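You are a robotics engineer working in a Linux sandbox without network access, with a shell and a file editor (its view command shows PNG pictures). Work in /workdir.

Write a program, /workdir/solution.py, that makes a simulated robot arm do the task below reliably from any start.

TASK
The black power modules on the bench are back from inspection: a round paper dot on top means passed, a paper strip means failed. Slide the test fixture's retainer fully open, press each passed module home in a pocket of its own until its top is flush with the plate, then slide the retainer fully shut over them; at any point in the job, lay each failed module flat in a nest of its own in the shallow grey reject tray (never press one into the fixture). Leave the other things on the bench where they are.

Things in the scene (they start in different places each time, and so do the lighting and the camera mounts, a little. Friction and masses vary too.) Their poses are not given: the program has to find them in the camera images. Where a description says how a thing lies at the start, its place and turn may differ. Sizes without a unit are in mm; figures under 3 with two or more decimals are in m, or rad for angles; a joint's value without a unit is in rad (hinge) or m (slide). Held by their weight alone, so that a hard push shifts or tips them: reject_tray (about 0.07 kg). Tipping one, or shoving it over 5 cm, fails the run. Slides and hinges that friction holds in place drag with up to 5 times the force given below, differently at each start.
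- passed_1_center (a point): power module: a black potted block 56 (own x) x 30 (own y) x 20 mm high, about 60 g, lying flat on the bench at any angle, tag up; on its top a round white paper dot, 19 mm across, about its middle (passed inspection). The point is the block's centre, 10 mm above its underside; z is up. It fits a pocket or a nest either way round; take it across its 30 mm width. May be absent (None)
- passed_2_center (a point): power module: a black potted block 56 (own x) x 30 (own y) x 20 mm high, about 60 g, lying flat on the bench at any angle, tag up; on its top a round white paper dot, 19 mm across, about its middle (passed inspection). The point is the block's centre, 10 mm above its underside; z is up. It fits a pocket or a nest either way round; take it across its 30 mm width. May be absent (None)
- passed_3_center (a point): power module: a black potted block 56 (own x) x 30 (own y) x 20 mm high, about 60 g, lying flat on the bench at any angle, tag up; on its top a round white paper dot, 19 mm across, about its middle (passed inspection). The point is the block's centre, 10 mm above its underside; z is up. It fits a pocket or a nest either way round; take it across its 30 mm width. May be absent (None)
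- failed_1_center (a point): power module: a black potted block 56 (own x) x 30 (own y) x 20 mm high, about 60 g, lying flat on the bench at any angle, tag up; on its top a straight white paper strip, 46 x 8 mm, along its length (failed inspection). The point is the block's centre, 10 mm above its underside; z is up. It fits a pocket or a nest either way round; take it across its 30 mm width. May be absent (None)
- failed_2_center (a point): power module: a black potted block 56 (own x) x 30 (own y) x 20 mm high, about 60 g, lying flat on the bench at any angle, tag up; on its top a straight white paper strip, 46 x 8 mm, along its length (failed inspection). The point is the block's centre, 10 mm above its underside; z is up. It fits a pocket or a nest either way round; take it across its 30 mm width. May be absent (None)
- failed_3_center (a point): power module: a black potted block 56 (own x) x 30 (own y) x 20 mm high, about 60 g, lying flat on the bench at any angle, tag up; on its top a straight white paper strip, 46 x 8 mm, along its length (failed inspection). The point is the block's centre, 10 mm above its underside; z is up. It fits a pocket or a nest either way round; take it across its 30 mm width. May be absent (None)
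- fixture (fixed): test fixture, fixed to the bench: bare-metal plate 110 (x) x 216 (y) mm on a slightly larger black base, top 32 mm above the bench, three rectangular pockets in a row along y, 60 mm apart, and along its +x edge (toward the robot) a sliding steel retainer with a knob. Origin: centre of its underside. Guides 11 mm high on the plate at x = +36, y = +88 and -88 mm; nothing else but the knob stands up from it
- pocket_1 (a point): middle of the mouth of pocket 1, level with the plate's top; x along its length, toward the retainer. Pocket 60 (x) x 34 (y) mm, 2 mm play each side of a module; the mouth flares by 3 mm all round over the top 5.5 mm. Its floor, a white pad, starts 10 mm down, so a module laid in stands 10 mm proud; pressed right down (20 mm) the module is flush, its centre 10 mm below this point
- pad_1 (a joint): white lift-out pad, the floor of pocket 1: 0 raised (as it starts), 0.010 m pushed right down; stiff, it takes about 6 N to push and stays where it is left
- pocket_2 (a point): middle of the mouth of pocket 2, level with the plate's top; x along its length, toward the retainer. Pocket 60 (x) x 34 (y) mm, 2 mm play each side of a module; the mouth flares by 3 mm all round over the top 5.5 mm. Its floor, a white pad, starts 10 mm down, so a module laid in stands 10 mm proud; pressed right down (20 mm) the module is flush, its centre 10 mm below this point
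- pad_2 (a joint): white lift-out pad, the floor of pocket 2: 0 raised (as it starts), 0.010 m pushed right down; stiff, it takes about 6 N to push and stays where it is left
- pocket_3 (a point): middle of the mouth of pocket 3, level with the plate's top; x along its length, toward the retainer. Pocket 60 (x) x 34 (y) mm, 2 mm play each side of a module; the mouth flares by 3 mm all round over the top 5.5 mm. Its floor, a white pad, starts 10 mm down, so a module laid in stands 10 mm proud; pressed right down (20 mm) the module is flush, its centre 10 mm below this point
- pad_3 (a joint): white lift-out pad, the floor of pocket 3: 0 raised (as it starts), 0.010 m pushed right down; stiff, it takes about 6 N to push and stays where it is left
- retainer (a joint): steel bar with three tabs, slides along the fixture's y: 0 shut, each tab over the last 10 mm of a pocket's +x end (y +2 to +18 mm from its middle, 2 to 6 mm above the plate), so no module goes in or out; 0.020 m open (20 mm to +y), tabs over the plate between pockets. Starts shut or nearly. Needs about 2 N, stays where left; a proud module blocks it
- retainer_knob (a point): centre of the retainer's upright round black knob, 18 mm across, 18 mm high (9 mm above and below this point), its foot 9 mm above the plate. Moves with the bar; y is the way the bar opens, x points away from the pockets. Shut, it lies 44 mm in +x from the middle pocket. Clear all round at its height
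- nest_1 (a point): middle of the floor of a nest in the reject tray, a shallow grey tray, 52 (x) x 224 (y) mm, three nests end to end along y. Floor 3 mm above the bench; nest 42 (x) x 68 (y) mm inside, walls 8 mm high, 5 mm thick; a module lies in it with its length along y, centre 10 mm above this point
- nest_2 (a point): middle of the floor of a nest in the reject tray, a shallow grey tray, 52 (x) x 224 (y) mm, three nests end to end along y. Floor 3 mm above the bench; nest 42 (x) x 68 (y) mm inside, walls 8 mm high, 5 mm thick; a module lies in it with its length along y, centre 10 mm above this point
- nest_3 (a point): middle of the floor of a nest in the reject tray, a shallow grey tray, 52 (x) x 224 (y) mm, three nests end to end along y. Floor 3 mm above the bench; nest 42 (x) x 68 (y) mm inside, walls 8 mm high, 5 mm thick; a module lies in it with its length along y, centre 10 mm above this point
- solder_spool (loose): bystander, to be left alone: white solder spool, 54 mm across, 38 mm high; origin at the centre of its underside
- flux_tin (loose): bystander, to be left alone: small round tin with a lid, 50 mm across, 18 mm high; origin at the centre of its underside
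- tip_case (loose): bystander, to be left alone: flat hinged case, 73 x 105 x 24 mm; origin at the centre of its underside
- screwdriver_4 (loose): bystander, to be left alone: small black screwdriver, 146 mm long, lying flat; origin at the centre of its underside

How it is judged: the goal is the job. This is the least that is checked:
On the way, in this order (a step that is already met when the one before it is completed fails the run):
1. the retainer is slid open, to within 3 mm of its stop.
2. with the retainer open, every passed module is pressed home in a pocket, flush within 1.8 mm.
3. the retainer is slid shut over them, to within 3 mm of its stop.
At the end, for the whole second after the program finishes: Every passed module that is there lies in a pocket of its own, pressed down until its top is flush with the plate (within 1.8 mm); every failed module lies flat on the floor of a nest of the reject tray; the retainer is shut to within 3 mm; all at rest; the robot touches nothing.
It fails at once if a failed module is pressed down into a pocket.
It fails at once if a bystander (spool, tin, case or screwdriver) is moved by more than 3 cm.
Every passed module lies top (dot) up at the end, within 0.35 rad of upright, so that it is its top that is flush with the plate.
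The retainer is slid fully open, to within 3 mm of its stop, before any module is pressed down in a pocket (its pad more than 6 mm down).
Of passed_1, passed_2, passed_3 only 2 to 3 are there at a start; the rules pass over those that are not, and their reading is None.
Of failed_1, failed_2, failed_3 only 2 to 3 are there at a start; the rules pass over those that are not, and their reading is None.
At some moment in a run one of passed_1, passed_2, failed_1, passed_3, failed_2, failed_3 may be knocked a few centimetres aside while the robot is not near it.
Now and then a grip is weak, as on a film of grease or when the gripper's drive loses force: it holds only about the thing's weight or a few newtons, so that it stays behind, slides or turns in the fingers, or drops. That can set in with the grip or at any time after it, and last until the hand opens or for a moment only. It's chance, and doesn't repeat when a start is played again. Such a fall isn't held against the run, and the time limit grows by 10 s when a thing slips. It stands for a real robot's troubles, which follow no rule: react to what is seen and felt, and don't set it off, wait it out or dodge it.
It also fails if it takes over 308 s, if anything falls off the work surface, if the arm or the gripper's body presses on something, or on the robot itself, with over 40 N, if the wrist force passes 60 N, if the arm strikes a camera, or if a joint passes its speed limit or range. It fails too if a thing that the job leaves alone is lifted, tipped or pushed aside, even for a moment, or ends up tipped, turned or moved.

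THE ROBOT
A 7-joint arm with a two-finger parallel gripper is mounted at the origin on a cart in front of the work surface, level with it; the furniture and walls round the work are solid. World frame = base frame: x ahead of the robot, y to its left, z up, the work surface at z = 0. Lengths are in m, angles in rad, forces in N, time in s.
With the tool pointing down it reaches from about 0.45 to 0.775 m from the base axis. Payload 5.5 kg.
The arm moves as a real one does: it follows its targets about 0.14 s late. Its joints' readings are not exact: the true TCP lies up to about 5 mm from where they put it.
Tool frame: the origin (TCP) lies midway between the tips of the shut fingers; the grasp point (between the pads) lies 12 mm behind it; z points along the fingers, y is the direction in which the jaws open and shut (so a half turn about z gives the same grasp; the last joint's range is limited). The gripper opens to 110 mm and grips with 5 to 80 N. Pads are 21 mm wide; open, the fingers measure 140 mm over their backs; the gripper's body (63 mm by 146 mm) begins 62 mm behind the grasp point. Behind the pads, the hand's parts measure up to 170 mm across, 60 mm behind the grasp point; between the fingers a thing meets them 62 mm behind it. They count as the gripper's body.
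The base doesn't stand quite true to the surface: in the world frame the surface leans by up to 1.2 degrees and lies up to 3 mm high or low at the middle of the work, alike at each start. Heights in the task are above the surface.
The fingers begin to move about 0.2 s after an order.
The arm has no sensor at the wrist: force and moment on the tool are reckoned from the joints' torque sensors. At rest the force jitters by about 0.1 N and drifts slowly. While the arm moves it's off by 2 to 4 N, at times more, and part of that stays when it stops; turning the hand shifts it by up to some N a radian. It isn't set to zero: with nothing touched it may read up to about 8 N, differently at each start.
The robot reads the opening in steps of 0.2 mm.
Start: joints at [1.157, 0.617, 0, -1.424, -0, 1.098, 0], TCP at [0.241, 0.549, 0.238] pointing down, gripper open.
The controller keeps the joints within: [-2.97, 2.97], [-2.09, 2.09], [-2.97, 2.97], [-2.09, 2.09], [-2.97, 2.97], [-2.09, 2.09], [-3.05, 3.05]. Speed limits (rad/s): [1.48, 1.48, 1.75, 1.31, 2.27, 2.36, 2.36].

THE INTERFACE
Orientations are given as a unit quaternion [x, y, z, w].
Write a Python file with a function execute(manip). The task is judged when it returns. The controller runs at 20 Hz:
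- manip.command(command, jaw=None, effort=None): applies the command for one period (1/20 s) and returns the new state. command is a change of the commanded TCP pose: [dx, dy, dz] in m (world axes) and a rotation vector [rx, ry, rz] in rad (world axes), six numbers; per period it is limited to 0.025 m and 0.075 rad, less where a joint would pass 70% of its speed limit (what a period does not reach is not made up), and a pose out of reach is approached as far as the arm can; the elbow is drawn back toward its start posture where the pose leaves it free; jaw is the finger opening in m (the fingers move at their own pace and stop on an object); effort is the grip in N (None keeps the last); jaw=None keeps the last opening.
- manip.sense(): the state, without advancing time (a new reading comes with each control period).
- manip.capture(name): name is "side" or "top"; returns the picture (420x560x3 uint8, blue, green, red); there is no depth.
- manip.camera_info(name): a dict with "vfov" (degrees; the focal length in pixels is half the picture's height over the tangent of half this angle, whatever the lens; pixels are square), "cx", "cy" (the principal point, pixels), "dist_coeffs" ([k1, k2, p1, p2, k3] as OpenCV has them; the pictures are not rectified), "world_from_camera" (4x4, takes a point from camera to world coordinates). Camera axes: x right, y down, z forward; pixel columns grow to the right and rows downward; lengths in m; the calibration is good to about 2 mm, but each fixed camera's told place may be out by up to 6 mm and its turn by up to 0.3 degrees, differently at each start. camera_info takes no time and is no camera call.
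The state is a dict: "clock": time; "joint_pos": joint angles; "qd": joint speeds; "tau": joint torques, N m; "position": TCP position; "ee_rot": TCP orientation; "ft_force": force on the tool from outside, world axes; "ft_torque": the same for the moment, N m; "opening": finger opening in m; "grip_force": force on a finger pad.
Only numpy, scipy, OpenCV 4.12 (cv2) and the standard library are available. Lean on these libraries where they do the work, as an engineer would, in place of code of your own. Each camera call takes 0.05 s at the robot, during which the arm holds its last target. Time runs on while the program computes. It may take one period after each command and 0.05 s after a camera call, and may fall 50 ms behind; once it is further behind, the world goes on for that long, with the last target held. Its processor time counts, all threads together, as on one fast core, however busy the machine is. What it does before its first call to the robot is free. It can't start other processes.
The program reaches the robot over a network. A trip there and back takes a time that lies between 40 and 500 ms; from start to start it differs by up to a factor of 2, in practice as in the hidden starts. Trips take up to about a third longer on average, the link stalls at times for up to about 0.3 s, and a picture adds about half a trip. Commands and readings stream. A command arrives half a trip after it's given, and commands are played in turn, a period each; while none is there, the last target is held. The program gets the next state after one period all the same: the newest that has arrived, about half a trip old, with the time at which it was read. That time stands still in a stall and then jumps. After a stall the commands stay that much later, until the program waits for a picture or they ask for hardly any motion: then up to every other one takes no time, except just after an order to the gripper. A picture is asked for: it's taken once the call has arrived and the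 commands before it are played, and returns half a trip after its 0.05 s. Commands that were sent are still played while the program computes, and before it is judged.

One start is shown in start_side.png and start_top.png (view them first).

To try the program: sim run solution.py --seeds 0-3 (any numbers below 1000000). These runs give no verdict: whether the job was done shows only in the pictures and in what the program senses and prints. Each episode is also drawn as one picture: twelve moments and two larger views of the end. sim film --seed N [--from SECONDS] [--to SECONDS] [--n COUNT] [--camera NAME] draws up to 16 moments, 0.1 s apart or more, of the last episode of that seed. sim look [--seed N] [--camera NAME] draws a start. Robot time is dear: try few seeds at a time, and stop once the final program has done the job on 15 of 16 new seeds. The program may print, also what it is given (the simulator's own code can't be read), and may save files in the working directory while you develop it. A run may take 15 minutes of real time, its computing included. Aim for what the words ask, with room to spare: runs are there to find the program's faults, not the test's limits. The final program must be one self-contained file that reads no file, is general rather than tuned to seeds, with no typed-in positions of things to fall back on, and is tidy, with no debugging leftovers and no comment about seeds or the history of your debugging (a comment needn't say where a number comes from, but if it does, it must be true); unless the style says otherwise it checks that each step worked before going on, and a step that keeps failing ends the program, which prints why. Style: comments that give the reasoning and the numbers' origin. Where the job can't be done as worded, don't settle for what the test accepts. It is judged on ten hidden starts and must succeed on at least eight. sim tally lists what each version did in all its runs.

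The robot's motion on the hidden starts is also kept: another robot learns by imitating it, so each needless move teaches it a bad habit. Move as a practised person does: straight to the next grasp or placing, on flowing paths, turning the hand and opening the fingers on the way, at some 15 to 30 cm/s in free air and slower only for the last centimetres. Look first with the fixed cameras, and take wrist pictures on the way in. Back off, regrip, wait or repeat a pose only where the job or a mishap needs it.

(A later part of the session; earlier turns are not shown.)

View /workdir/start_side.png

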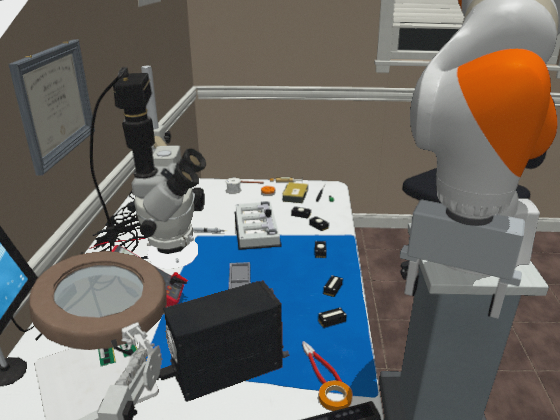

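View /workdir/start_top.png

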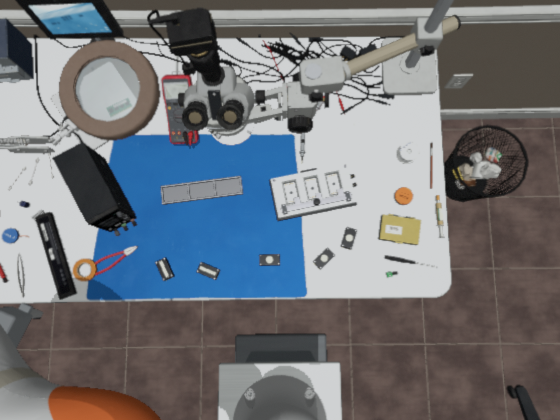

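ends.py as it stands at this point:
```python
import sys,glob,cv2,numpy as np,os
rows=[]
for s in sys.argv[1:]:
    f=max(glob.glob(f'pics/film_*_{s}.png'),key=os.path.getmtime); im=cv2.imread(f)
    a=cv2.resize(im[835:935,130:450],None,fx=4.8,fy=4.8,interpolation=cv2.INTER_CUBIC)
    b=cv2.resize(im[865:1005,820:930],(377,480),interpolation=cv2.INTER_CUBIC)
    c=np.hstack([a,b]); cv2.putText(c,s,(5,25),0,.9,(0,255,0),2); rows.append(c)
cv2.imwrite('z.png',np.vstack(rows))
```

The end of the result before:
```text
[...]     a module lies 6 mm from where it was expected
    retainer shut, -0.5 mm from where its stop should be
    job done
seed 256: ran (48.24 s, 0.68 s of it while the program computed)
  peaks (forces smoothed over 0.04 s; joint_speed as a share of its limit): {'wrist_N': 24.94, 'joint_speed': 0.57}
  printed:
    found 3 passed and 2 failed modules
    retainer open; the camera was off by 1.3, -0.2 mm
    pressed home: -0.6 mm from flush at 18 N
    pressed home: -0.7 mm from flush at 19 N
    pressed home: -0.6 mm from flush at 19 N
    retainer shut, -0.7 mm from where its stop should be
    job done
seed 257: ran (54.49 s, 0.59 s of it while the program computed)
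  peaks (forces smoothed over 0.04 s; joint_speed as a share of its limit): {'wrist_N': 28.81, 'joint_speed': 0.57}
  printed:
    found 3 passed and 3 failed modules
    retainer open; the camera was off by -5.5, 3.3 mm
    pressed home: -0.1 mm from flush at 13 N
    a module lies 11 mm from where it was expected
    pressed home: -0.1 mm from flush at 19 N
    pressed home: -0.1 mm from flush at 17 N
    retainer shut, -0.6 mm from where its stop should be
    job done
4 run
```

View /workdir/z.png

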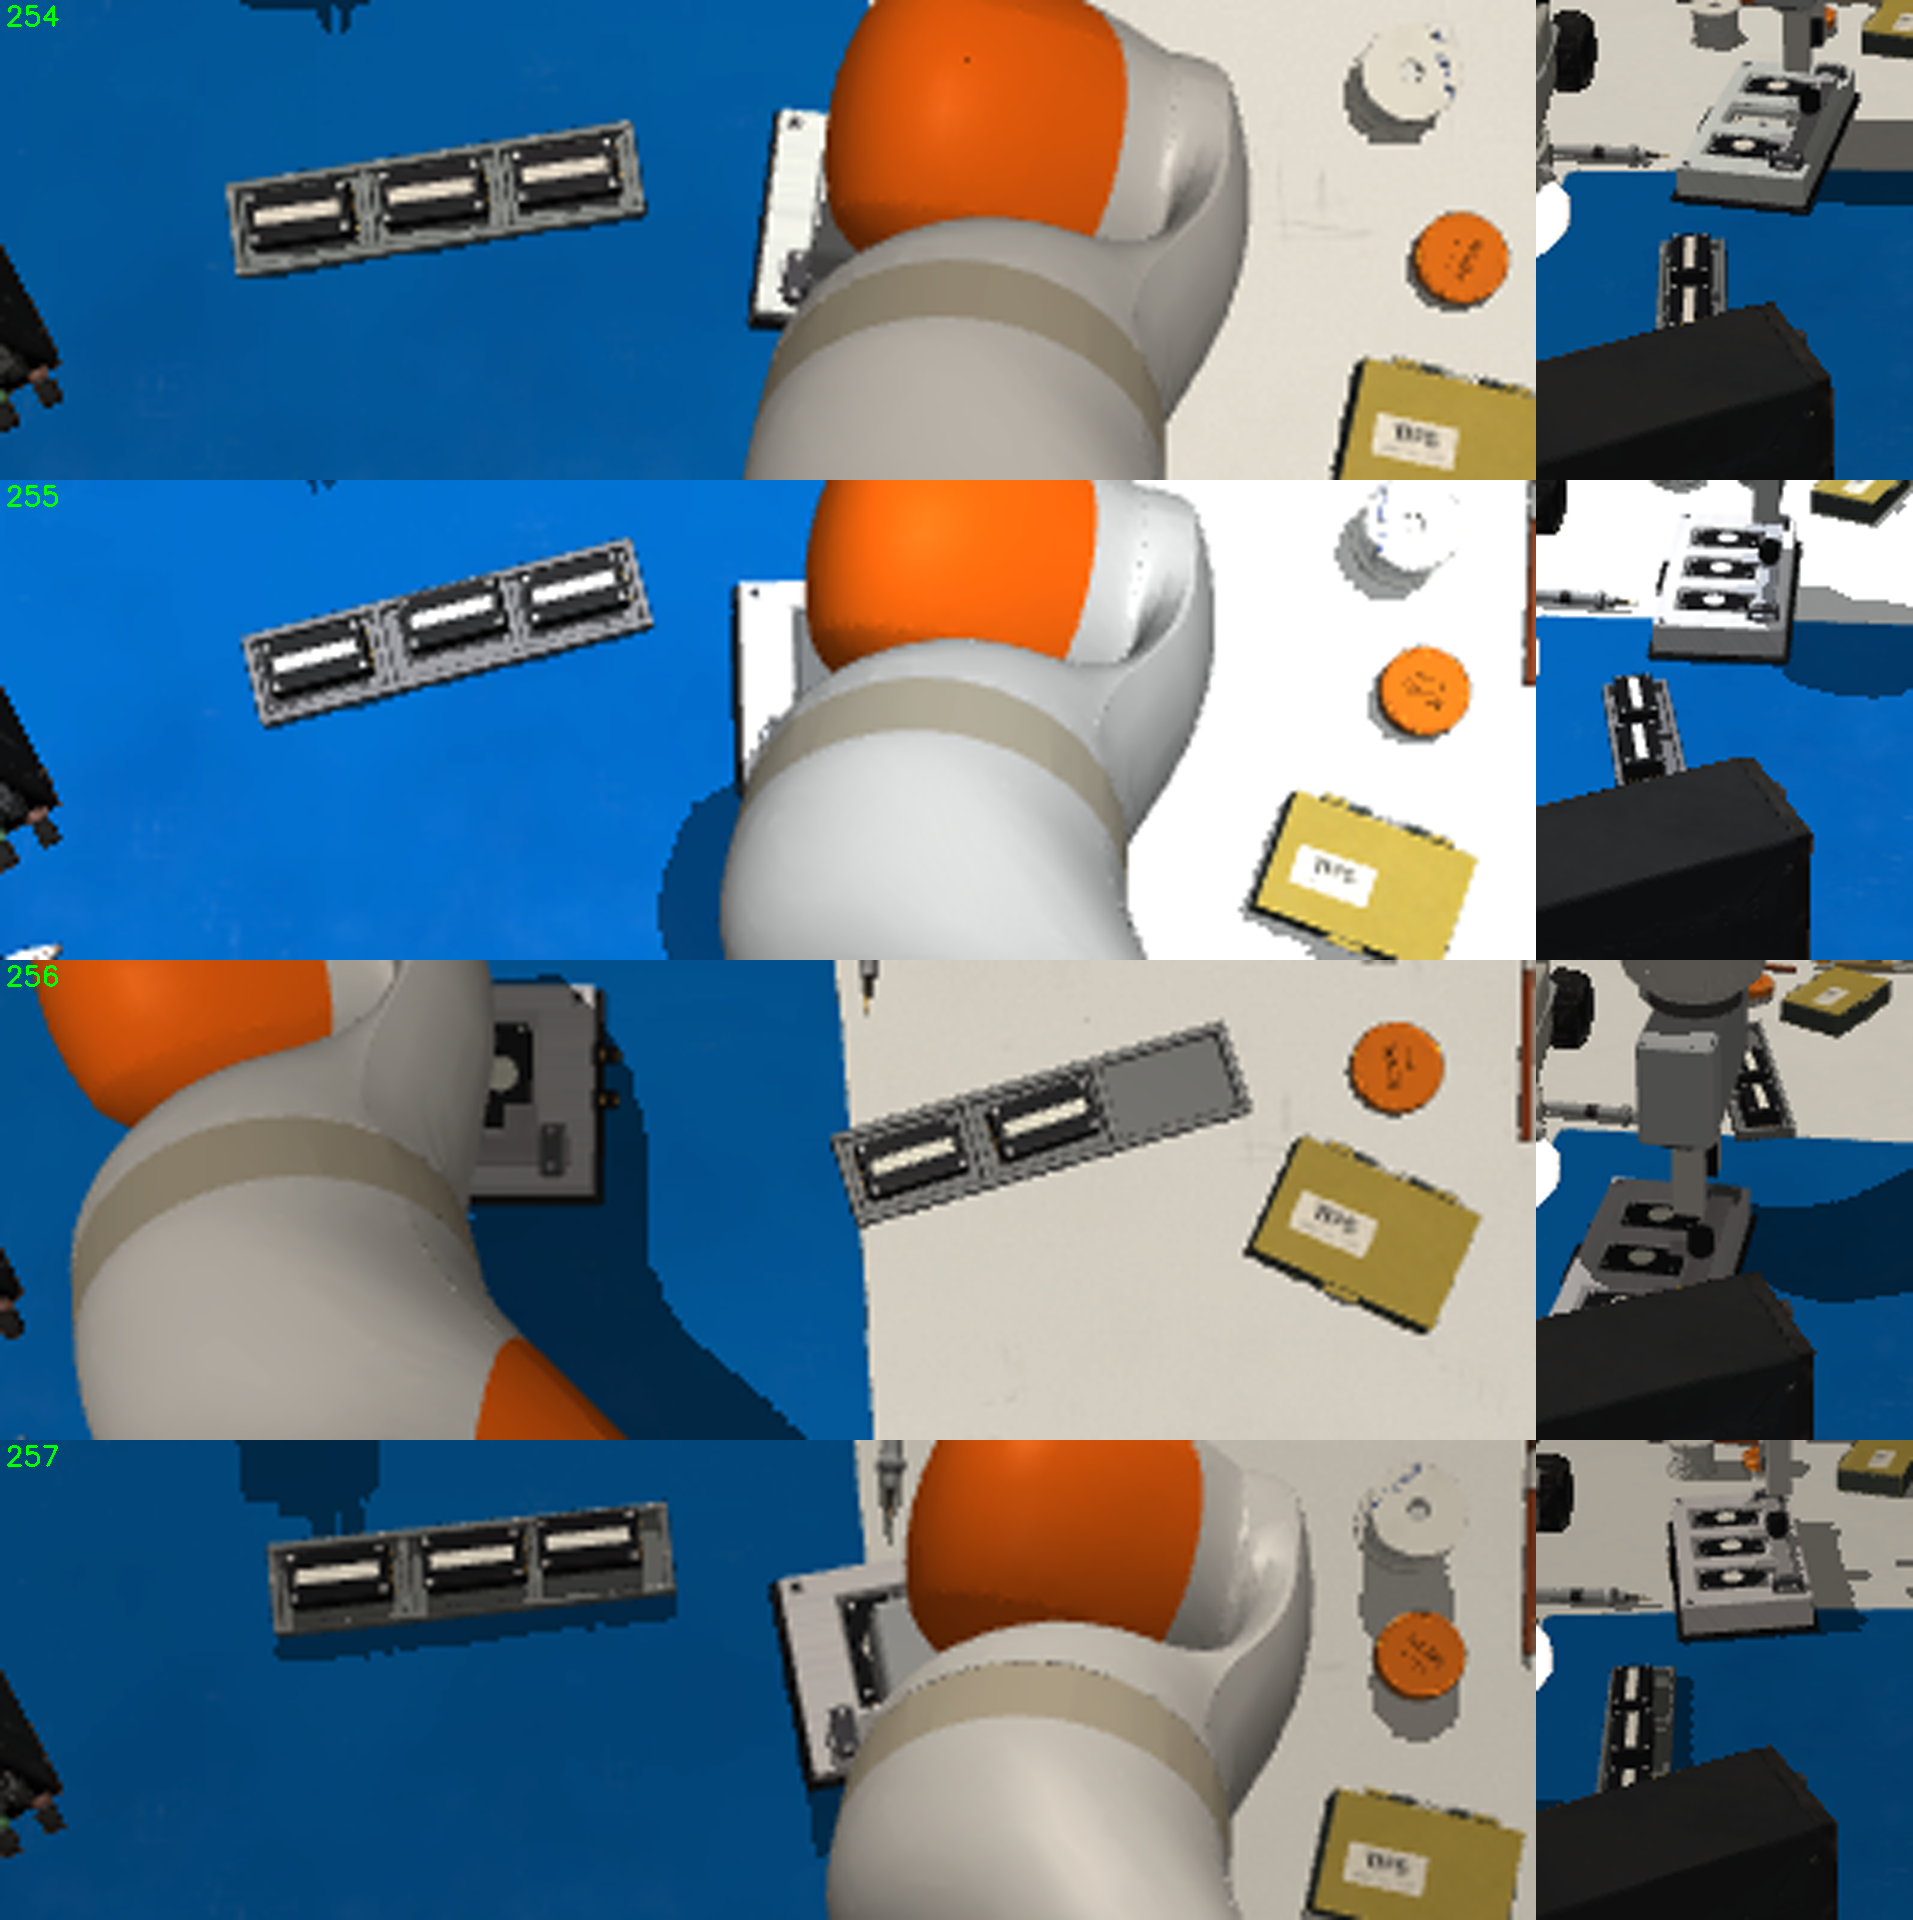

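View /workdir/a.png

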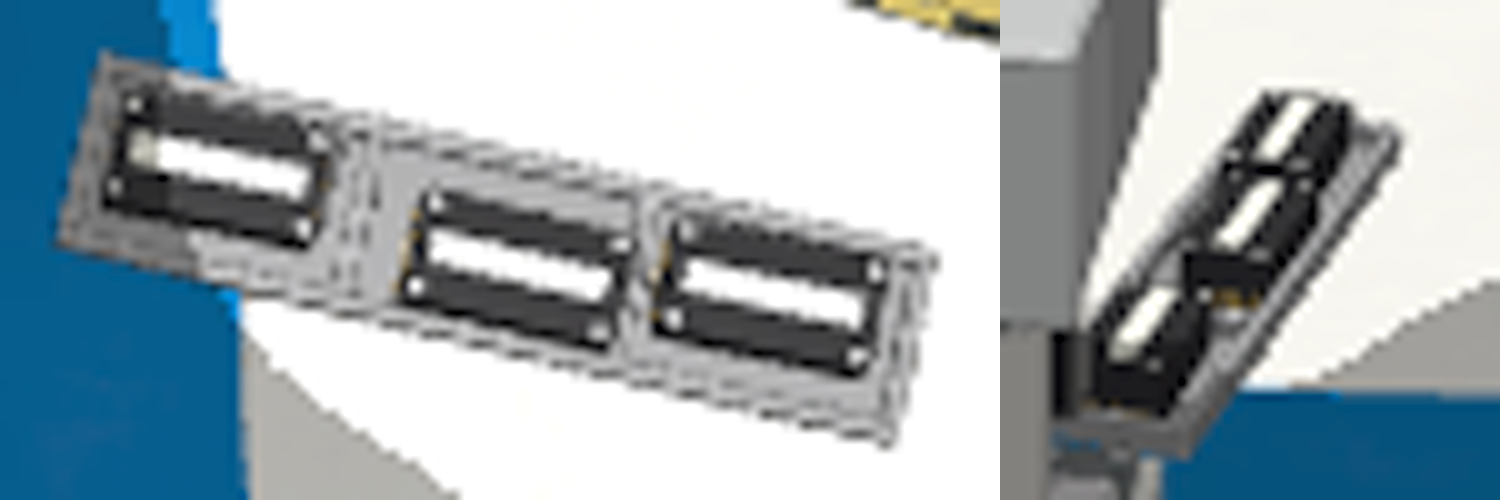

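```bash
cd /workdir && sim run solution.py --seeds 258-261 | tee val3.txt | grep -v drawn; python3 ends.py 258 259 260 261
```

View /workdir/z.png

```text
seed 258: ran (47.64 s, 0.34 s of it while the program computed)
  peaks (forces smoothed over 0.04 s; joint_speed as a share of its limit): {'wrist_N': 28.14, 'joint_speed': 0.57}
  printed:
    found 3 passed and 2 failed modules
    retainer open; the camera was off by -0.2, 0.3 mm
    pressed home: -0.3 mm from flush at 18 N
    pressed home: -0.2 mm from flush at 11 N
    pressed home: -0.1 mm from flush at 17 N
    retainer shut, -0.5 mm from where its stop should be
    job done
seed 259: ran (42.78 s, 0.38 s of it while the program computed)
  peaks (forces smoothed over 0.04 s; joint_speed as a share of its limit): {'wrist_N': 29.03, 'joint_speed': 0.56}
  printed:
    found 2 passed and 2 failed modules
    retainer open; the camera was off by -7.1, -3.2 mm
    the reject touched down too soon: it will be laid again
    pressed home: -0.3 mm from flush at 14 N
    pressed home: -0.6 mm from flush at 18 N
    retainer shut, -0.6 mm from where its stop should be
    job done
seed 260: ran (44.78 s, 0.36 s of it while the program computed)
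  peaks (forces smoothed over 0.04 s; joint_speed as a share of its limit): {'wrist_N': 28.13, 'joint_speed': 0.57}
  printed:
    found 3 passed and 2 failed modules
    retainer open; the camera was off by -2.0, 3.9 mm
    pressed home: -0.6 mm from flush at 18 N
    pressed home: -0.8 mm from flush at 18 N
    pressed home: -0.5 mm from flush at 13 N
    retainer shut, -0.5 mm from where its stop should be
    job done
seed 261: ran (37.52 s, 0.28 s of it while the program computed)
  peaks (forces smoothed over 0.04 s; joint_speed as a share of its limit): {'wrist_N': 28.4, 'joint_speed': 0.57}
  printed:
    found 2 passed and 2 failed modules
    retainer open; the camera was off by -3.0, 1.8 mm
    pressed home: -0.5 mm from flush at 17 N
    pressed home: -0.6 mm from flush at 17 N
    retainer shut, -0.6 mm from where its stop should be
    job done
4 run
```

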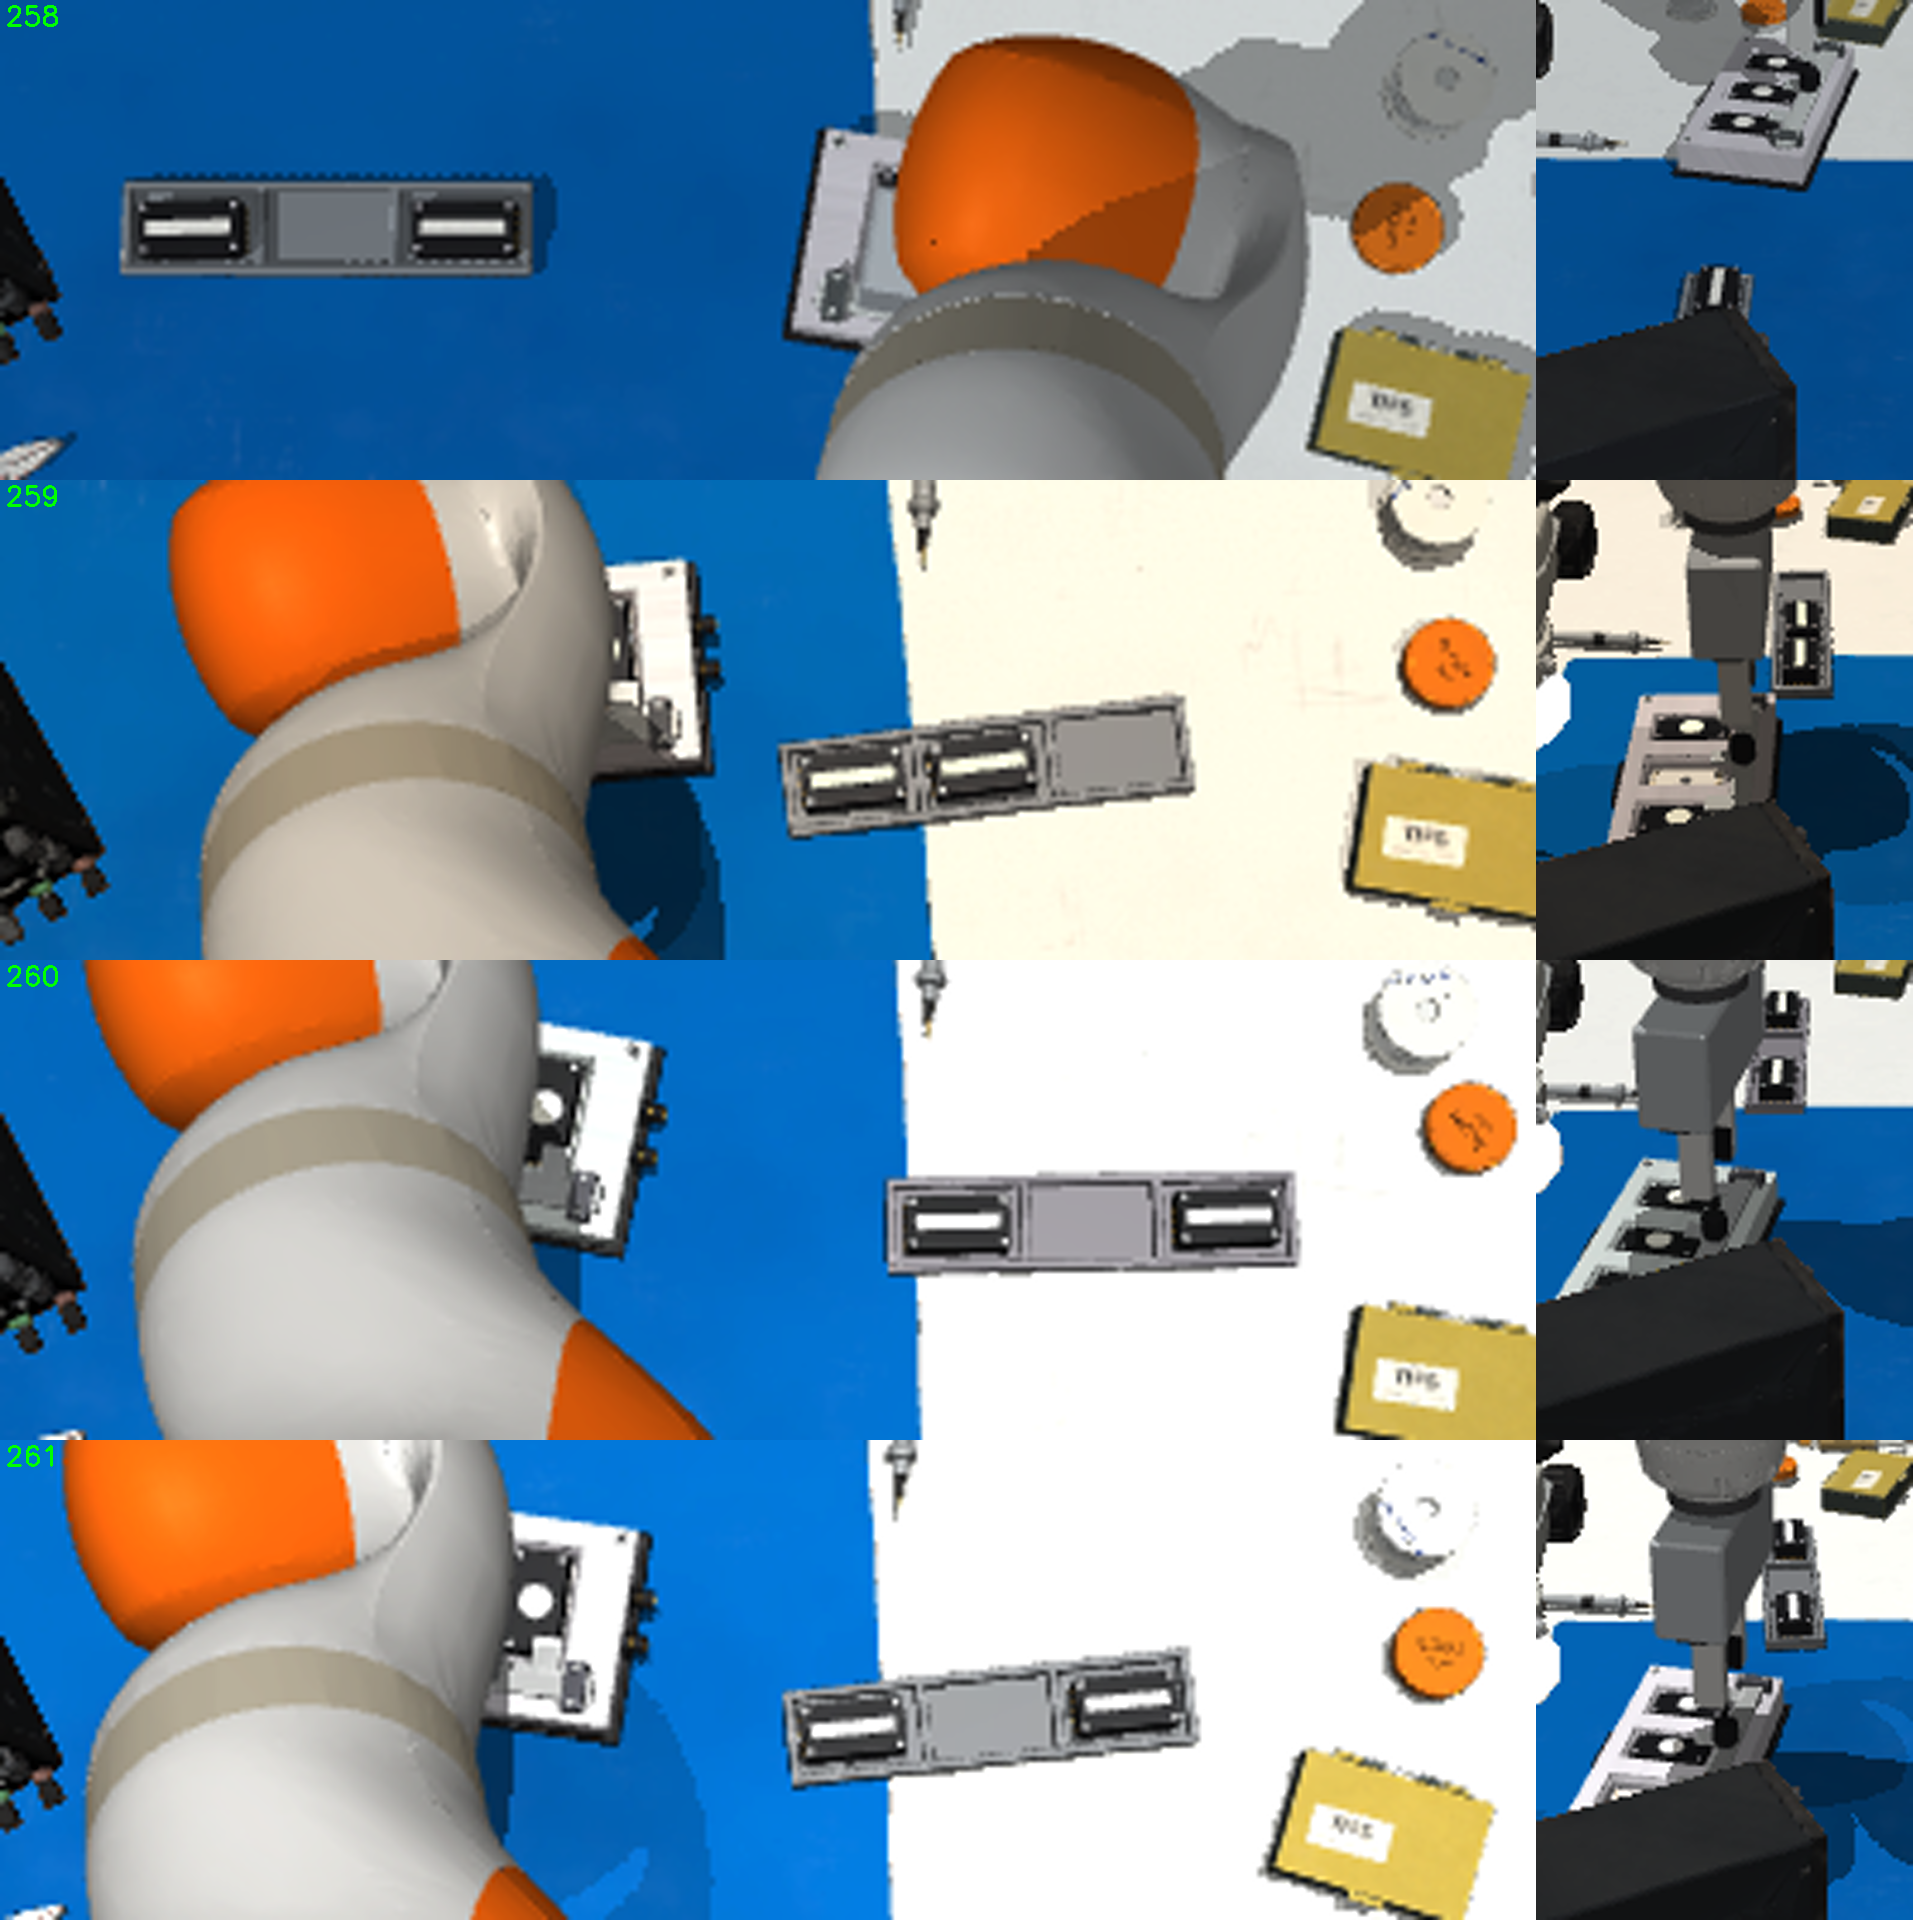

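```bash
cd /workdir && sim run solution.py --seeds 262-265 | tee val4.txt | grep -v drawn; python3 ends.py 262 263 264 265
python3 - <<'P'
import cv2,glob,os,numpy as np,subprocess
T=[]
for s in map(str,range(250,266)):
    st=cv2.resize(cv2.imread(subprocess.run(['sim','look','--seed',s,'--camera','top'],capture_output=True,text=True).stdout.split()[-1]),(600,450),interpolation=cv2.INTER_AREA)
    en=cv2.imread(max(glob.glob(f'pics/film_*_{s}.png'),key=os.path.getmtime))[675:,:600]
    c=cv2.resize(np.hstack([st[135:325,360:480],en[135:325,355:475]]),None,fx=2,fy=2); cv2.putText(c,s,(5,22),0,.8,(0,160,0),2); c[:,-4:]=0; T.append(c)
cv2.imwrite('zb.png',np.vstack([np.hstack(T[i:i+4]) for i in range(0,16,4)]))
P
cmp solution.py v_g.py && echo unchanged; sim tally | tail -25; sim run solution.py --seeds 259 >/dev/null 2>&1 --help; grep -n "DBG\|seed\|open(" solution.py; wc -l solution.py
```

View /workdir/z.png

View /workdir/zb.png

```text
seed 262: ran (55.57 s, 0.28 s of it while the program computed)
  peaks (forces smoothed over 0.04 s; joint_speed as a share of its limit): {'wrist_N': 28.64, 'joint_speed': 0.57}
  printed:
    found 3 passed and 3 failed modules
    retainer open; the camera was off by -4.7, 7.0 mm
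    the module stayed behind: taking it again
    pressed home: -0.1 mm from flush at 16 N
    a module lies 41 mm from where it was expected
    pressed home: -0.3 mm from flush at 16 N
    pressed home: -0.1 mm from flush at 17 N
    retainer shut, -0.6 mm from where its stop should be
    job done
seed 263: ran (49.36 s, 0.36 s of it while the program computed)
  peaks (forces smoothed over 0.04 s; joint_speed as a share of its limit): {'wrist_N': 27.57, 'joint_speed': 0.57}
  printed:
    found 3 passed and 2 failed modules
    retainer open; the camera was off by -0.5, 7.6 mm
    the jaws closed to 2.5 mm: looking for it
    a module lies 67 mm from where it was expected
    pressed home: -0.1 mm from flush at 16 N
    pressed home: -0.3 mm from flush at 18 N
    pressed home: -0.1 mm from flush at 15 N
    retainer shut, -0.6 mm from where its stop should be
    job done
seed 264: ran (39.88 s, 0.34 s of it while the program computed)
  peaks (forces smoothed over 0.04 s; joint_speed as a share of its limit): {'wrist_N': 28.16, 'joint_speed': 0.59}
  printed:
    found 2 passed and 3 failed modules
    retainer open; the camera was off by 5.2, 0.7 mm
    pressed home: -0.5 mm from flush at 19 N
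    pressed home: -0.8 mm from flush at 18 N
    retainer shut, -0.7 mm from where its stop should be
    job done
seed 265: ran (38.77 s, 0.32 s of it while the program computed)
  peaks (forces smoothed over 0.04 s; joint_speed as a share of its limit): {'wrist_N': 24.58, 'joint_speed': 0.57}
  printed:
    found 2 passed and 2 failed modules
    retainer open; the camera was off by -0.5, 3.9 mm
    pressed home: -0.8 mm from flush at 18 N
    pressed home: -1.0 mm from flush at 18 N
    retainer shut, -0.7 mm from where its stop should be
    job done
4 run
unchanged
versions 1-12: 54 runs
version 13, dev.py: 4 runs, on seeds 200,204-206; peak wrist force 29 N, highest fall 2 mm, largest shift of a thing to be left alone 0 mm
version 14, solution.py: 8 runs, on seeds 210-217; peak wrist force 30 N, highest fall 2 mm, largest shift of a thing to be left alone 0 mm
version 15, dev.py: 1 runs, on seeds 215; peak wrist force 29 N, highest fall 1 mm, largest shift of a thing to be left alone 0 mm
version 16, solution.py: 8 runs, on seeds 215,220-226; peak wrist force 30 N, highest fall 2 mm, largest shift of a thing to be left alone 0 mm
version 17, dev.py: 2 runs, on seeds 224-225; peak wrist force 30 N, highest fall 1 mm, largest shift of a thing to be left alone 0 mm
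version 18, dev.py: 2 runs, on seeds 224-225; peak wrist force 30 N, highest fall 1 mm, largest shift of a thing to be left alone 0 mm
version 19, solution.py: 4 runs, on seeds 230-233; peak wrist force 33 N, highest fall 1 mm, largest shift of a thing to be left alone 0 mm
version 20, solution.py: 4 runs, on seeds 240-243; peak wrist force 29 N, highest fall 1 mm, largest shift of a thing to be left alone 0 mm
version 21, dev.py: 1 runs, on seeds 241; peak wrist force 29 N, highest fall 1 mm, largest shift of a thing to be left alone 0 mm
version 22, dev.py: 2 runs, on seeds 14,241; peak wrist force 29 N, highest fall 2 mm, largest shift of a thing to be left alone 0 mm
version 23, dev.py: 1 runs, on seeds 230; peak wrist force 29 N, highest fall 3 mm, largest shift of a thing to be left alone 0 mm
version 24, solution.py as it stands: 16 runs, on seeds 250-265; peak wrist force 30 N, highest fall 2 mm, largest shift of a thing to be left alone 0 mm
1139 solution.py
```

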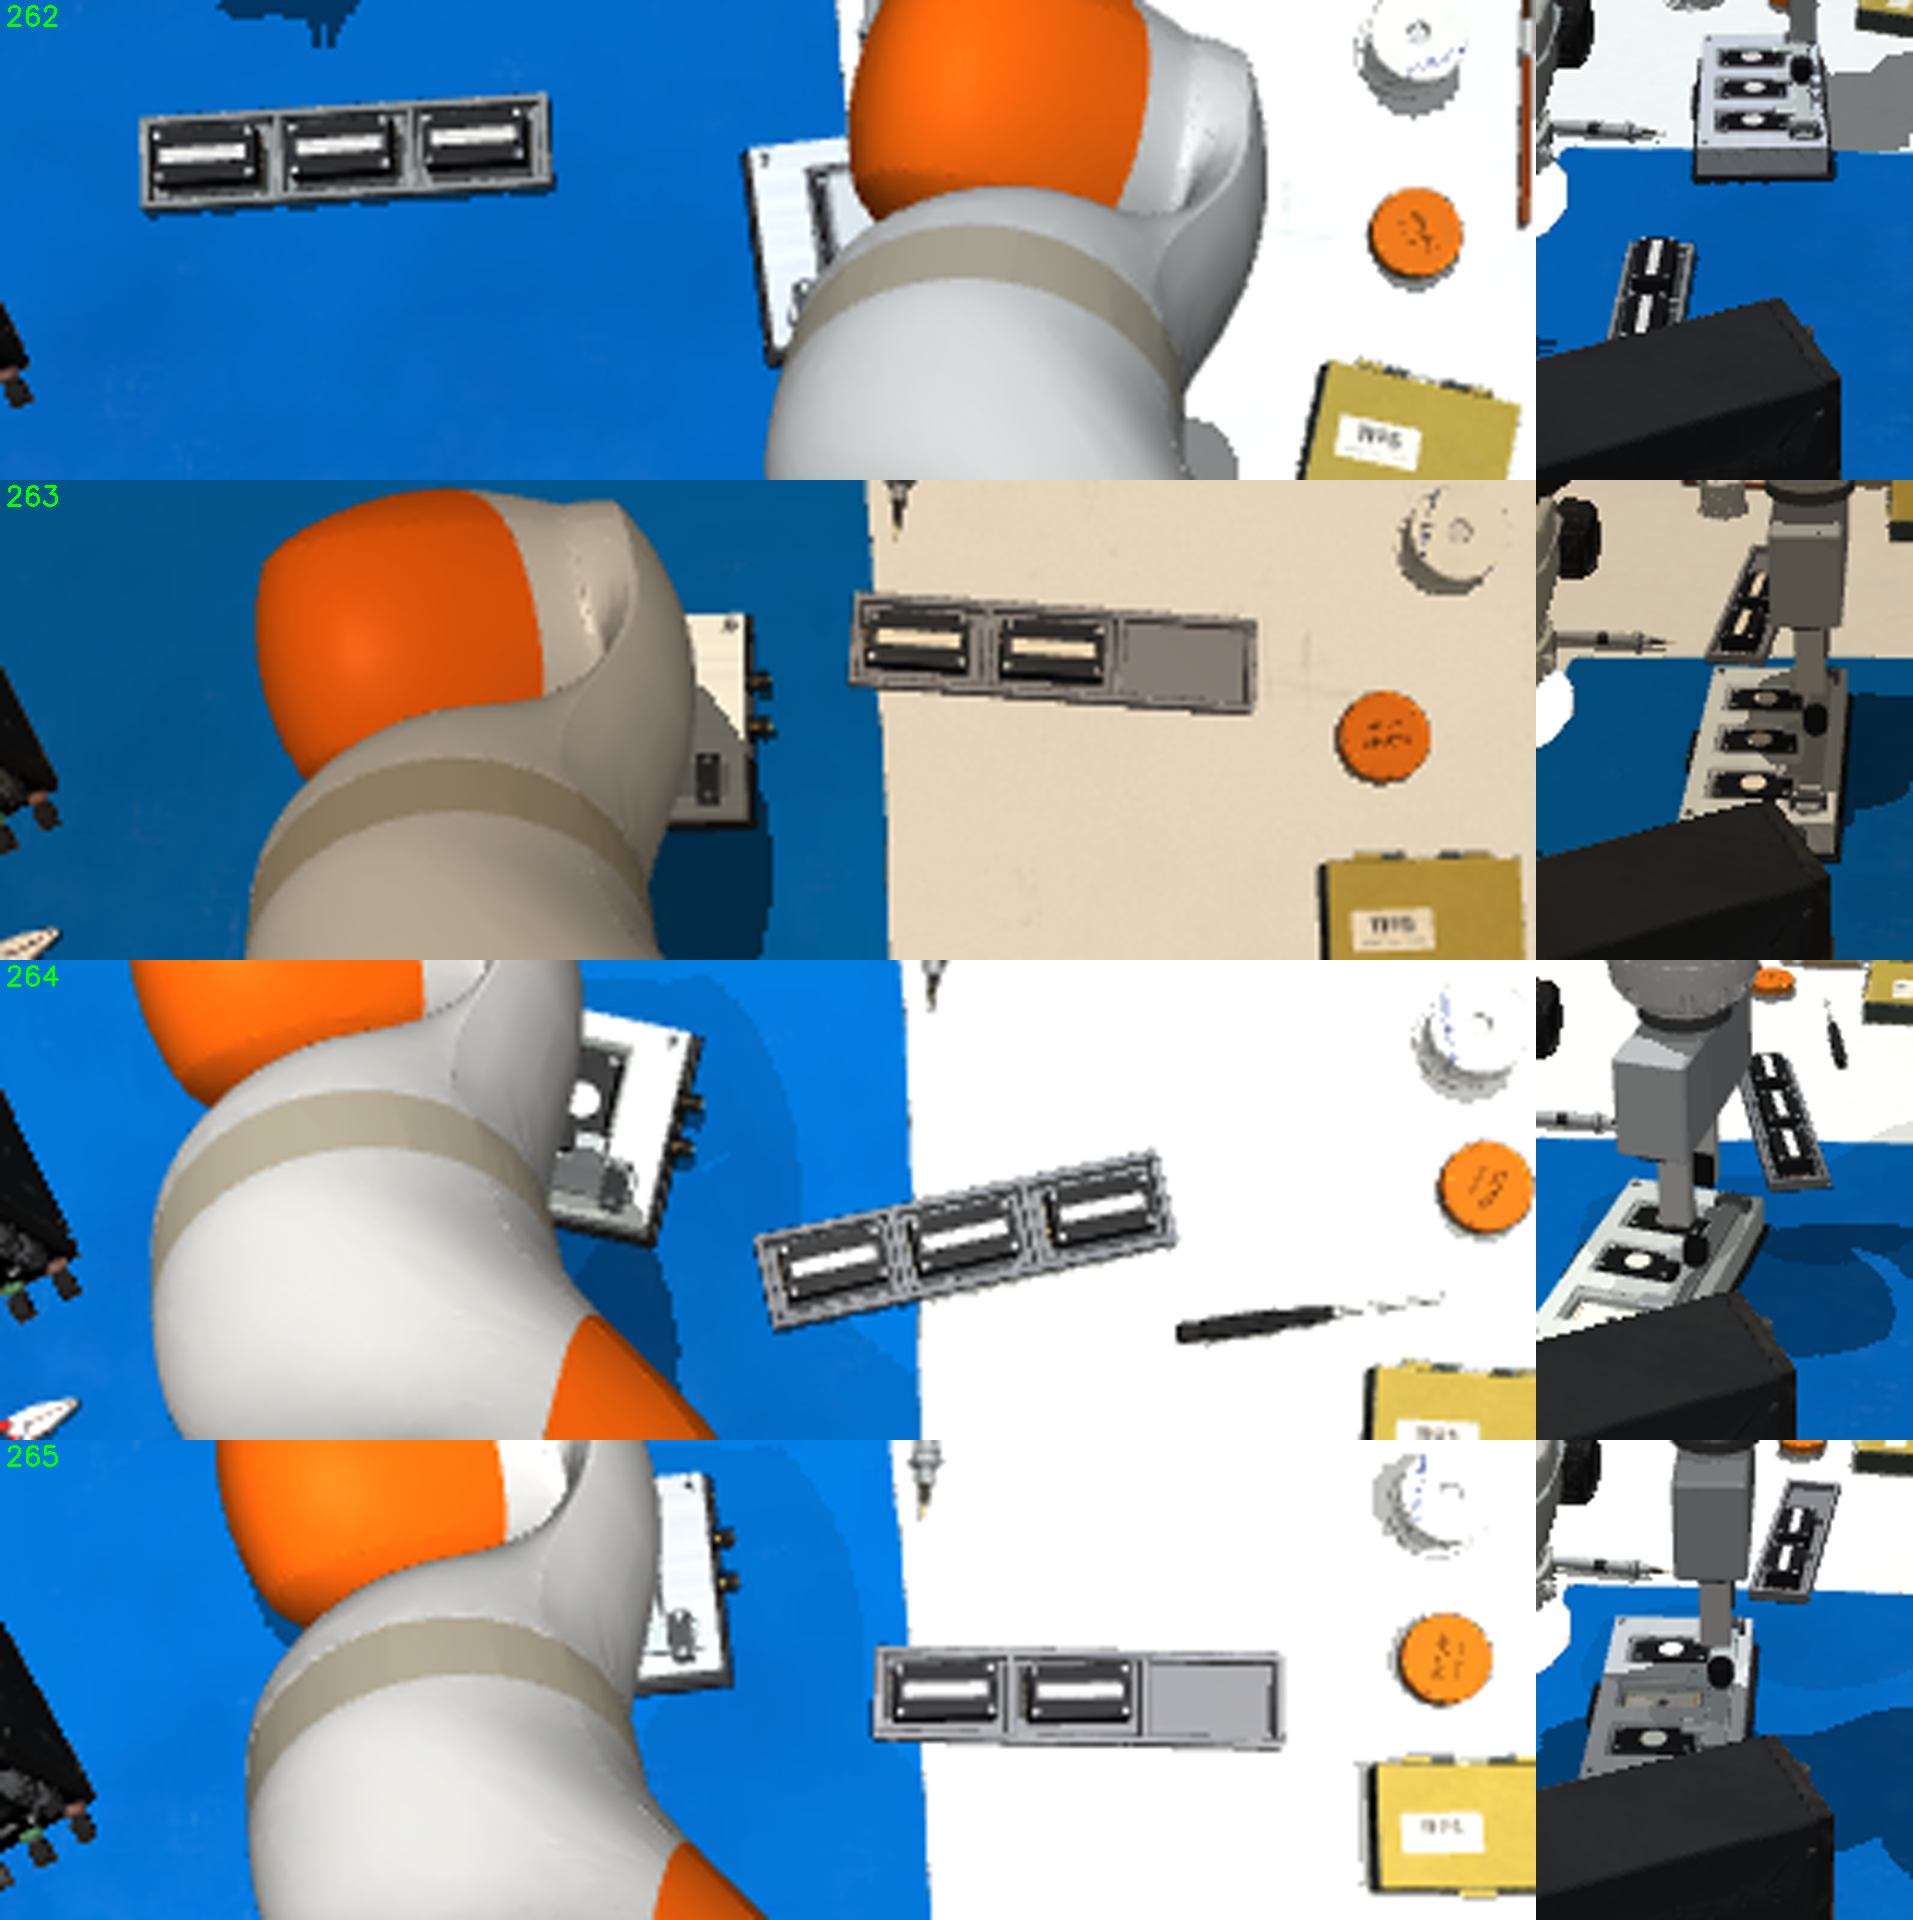

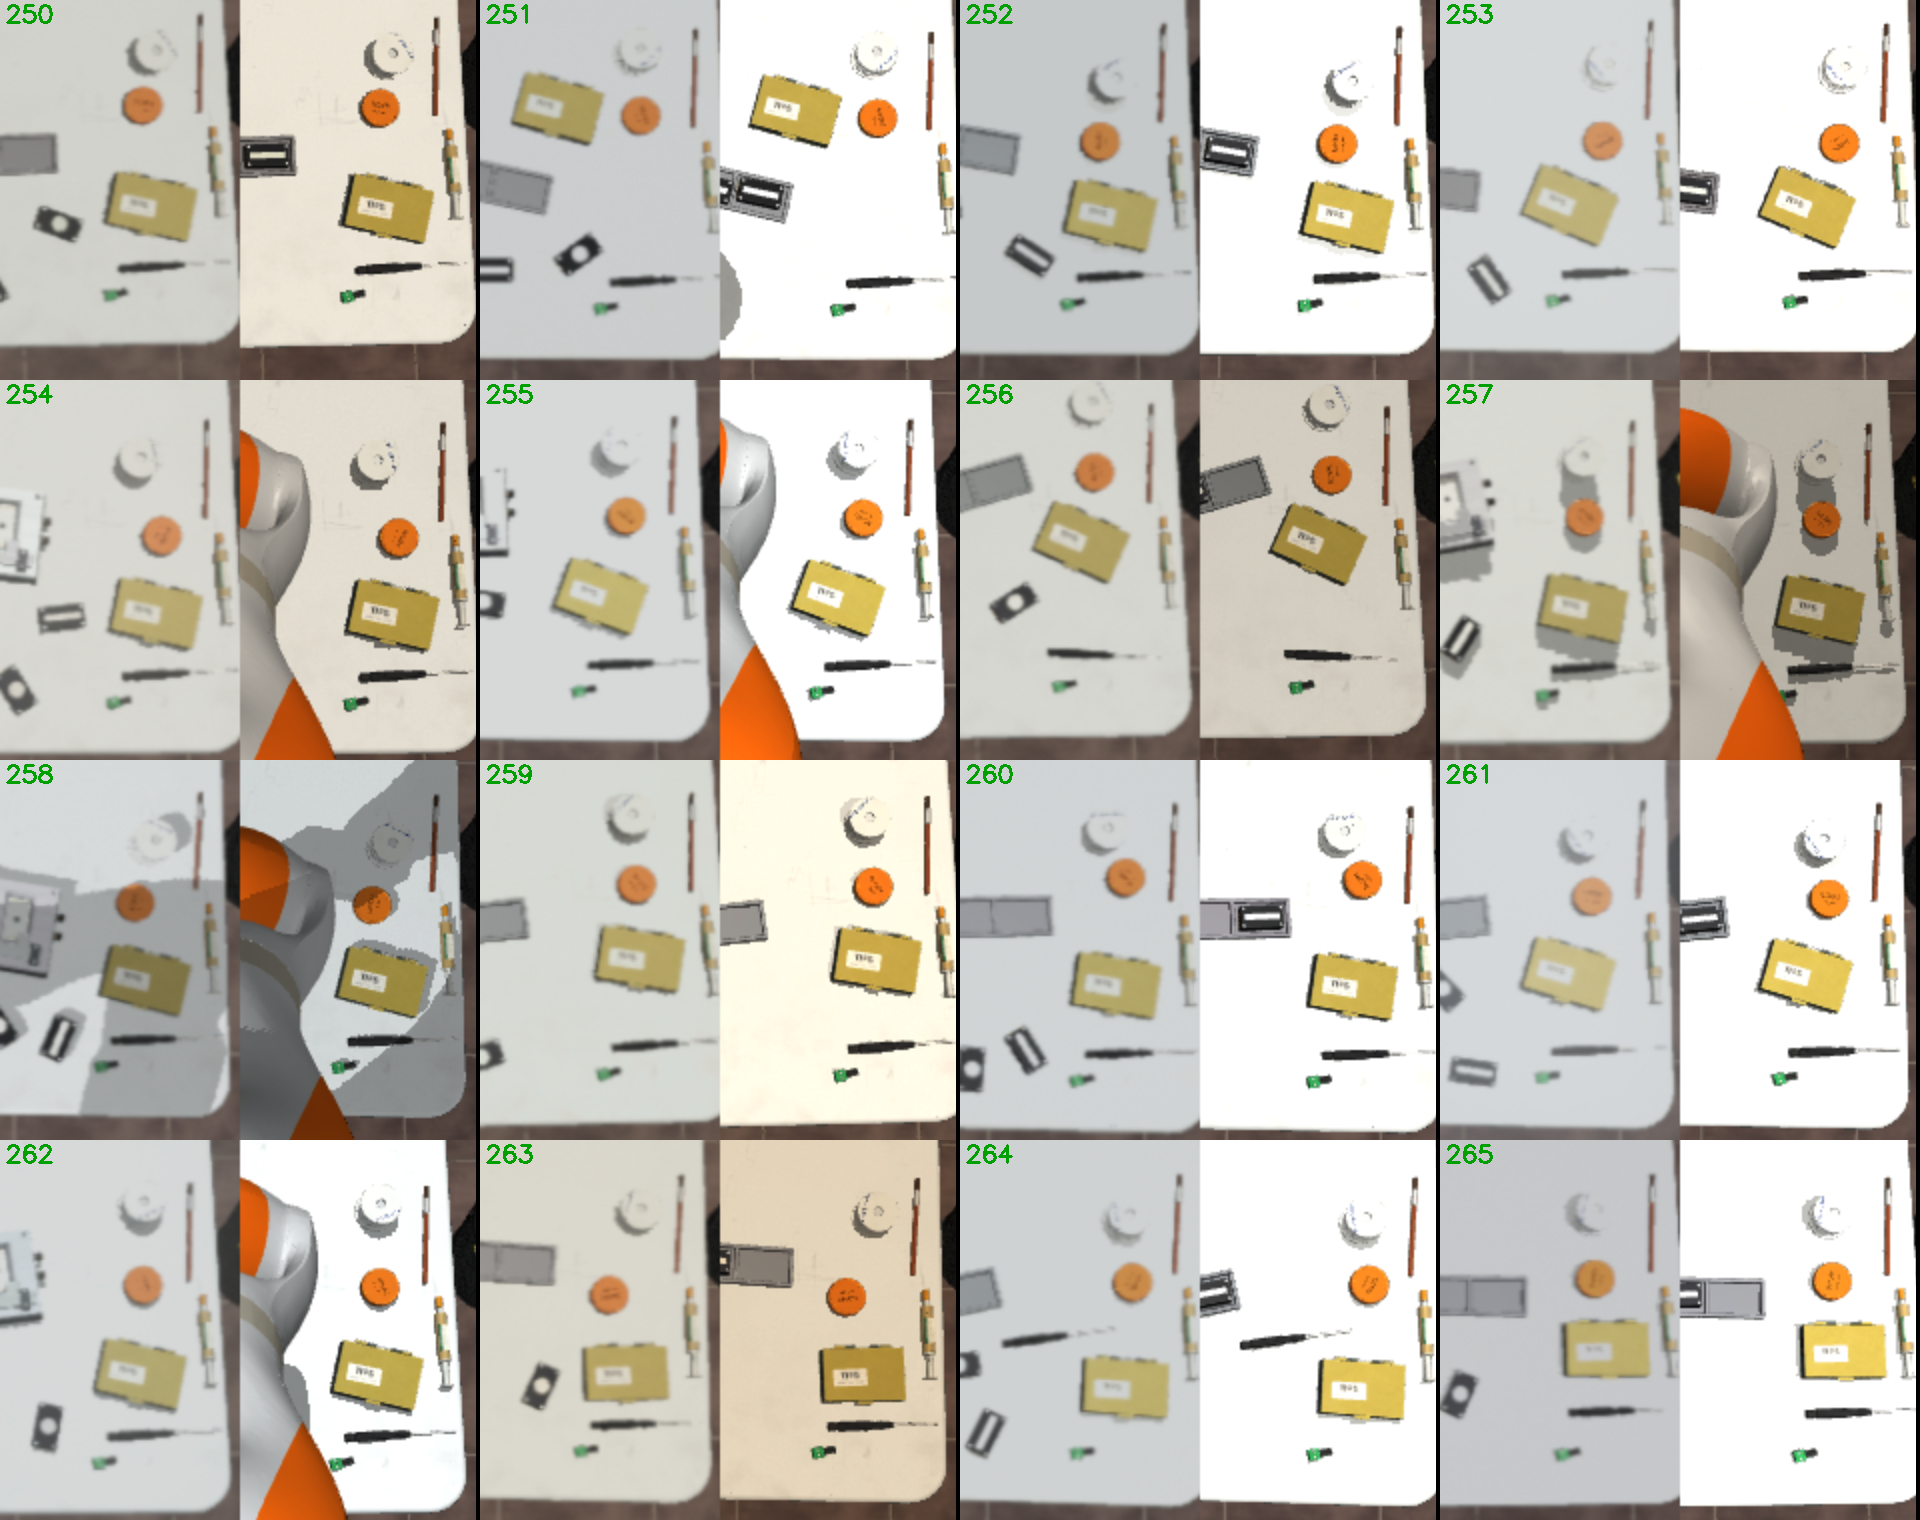

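```bash
cd /workdir && sim tally | tail -1; cmp solution.py v_g.py && echo unchanged; cat val[1-4].txt | grep -c "job done"
```

```text
version 24, solution.py as it stands: 16 runs, on seeds 250-265; peak wrist force 30 N, highest fall 2 mm, largest shift of a thing to be left alone 0 mm
unchanged
16
```

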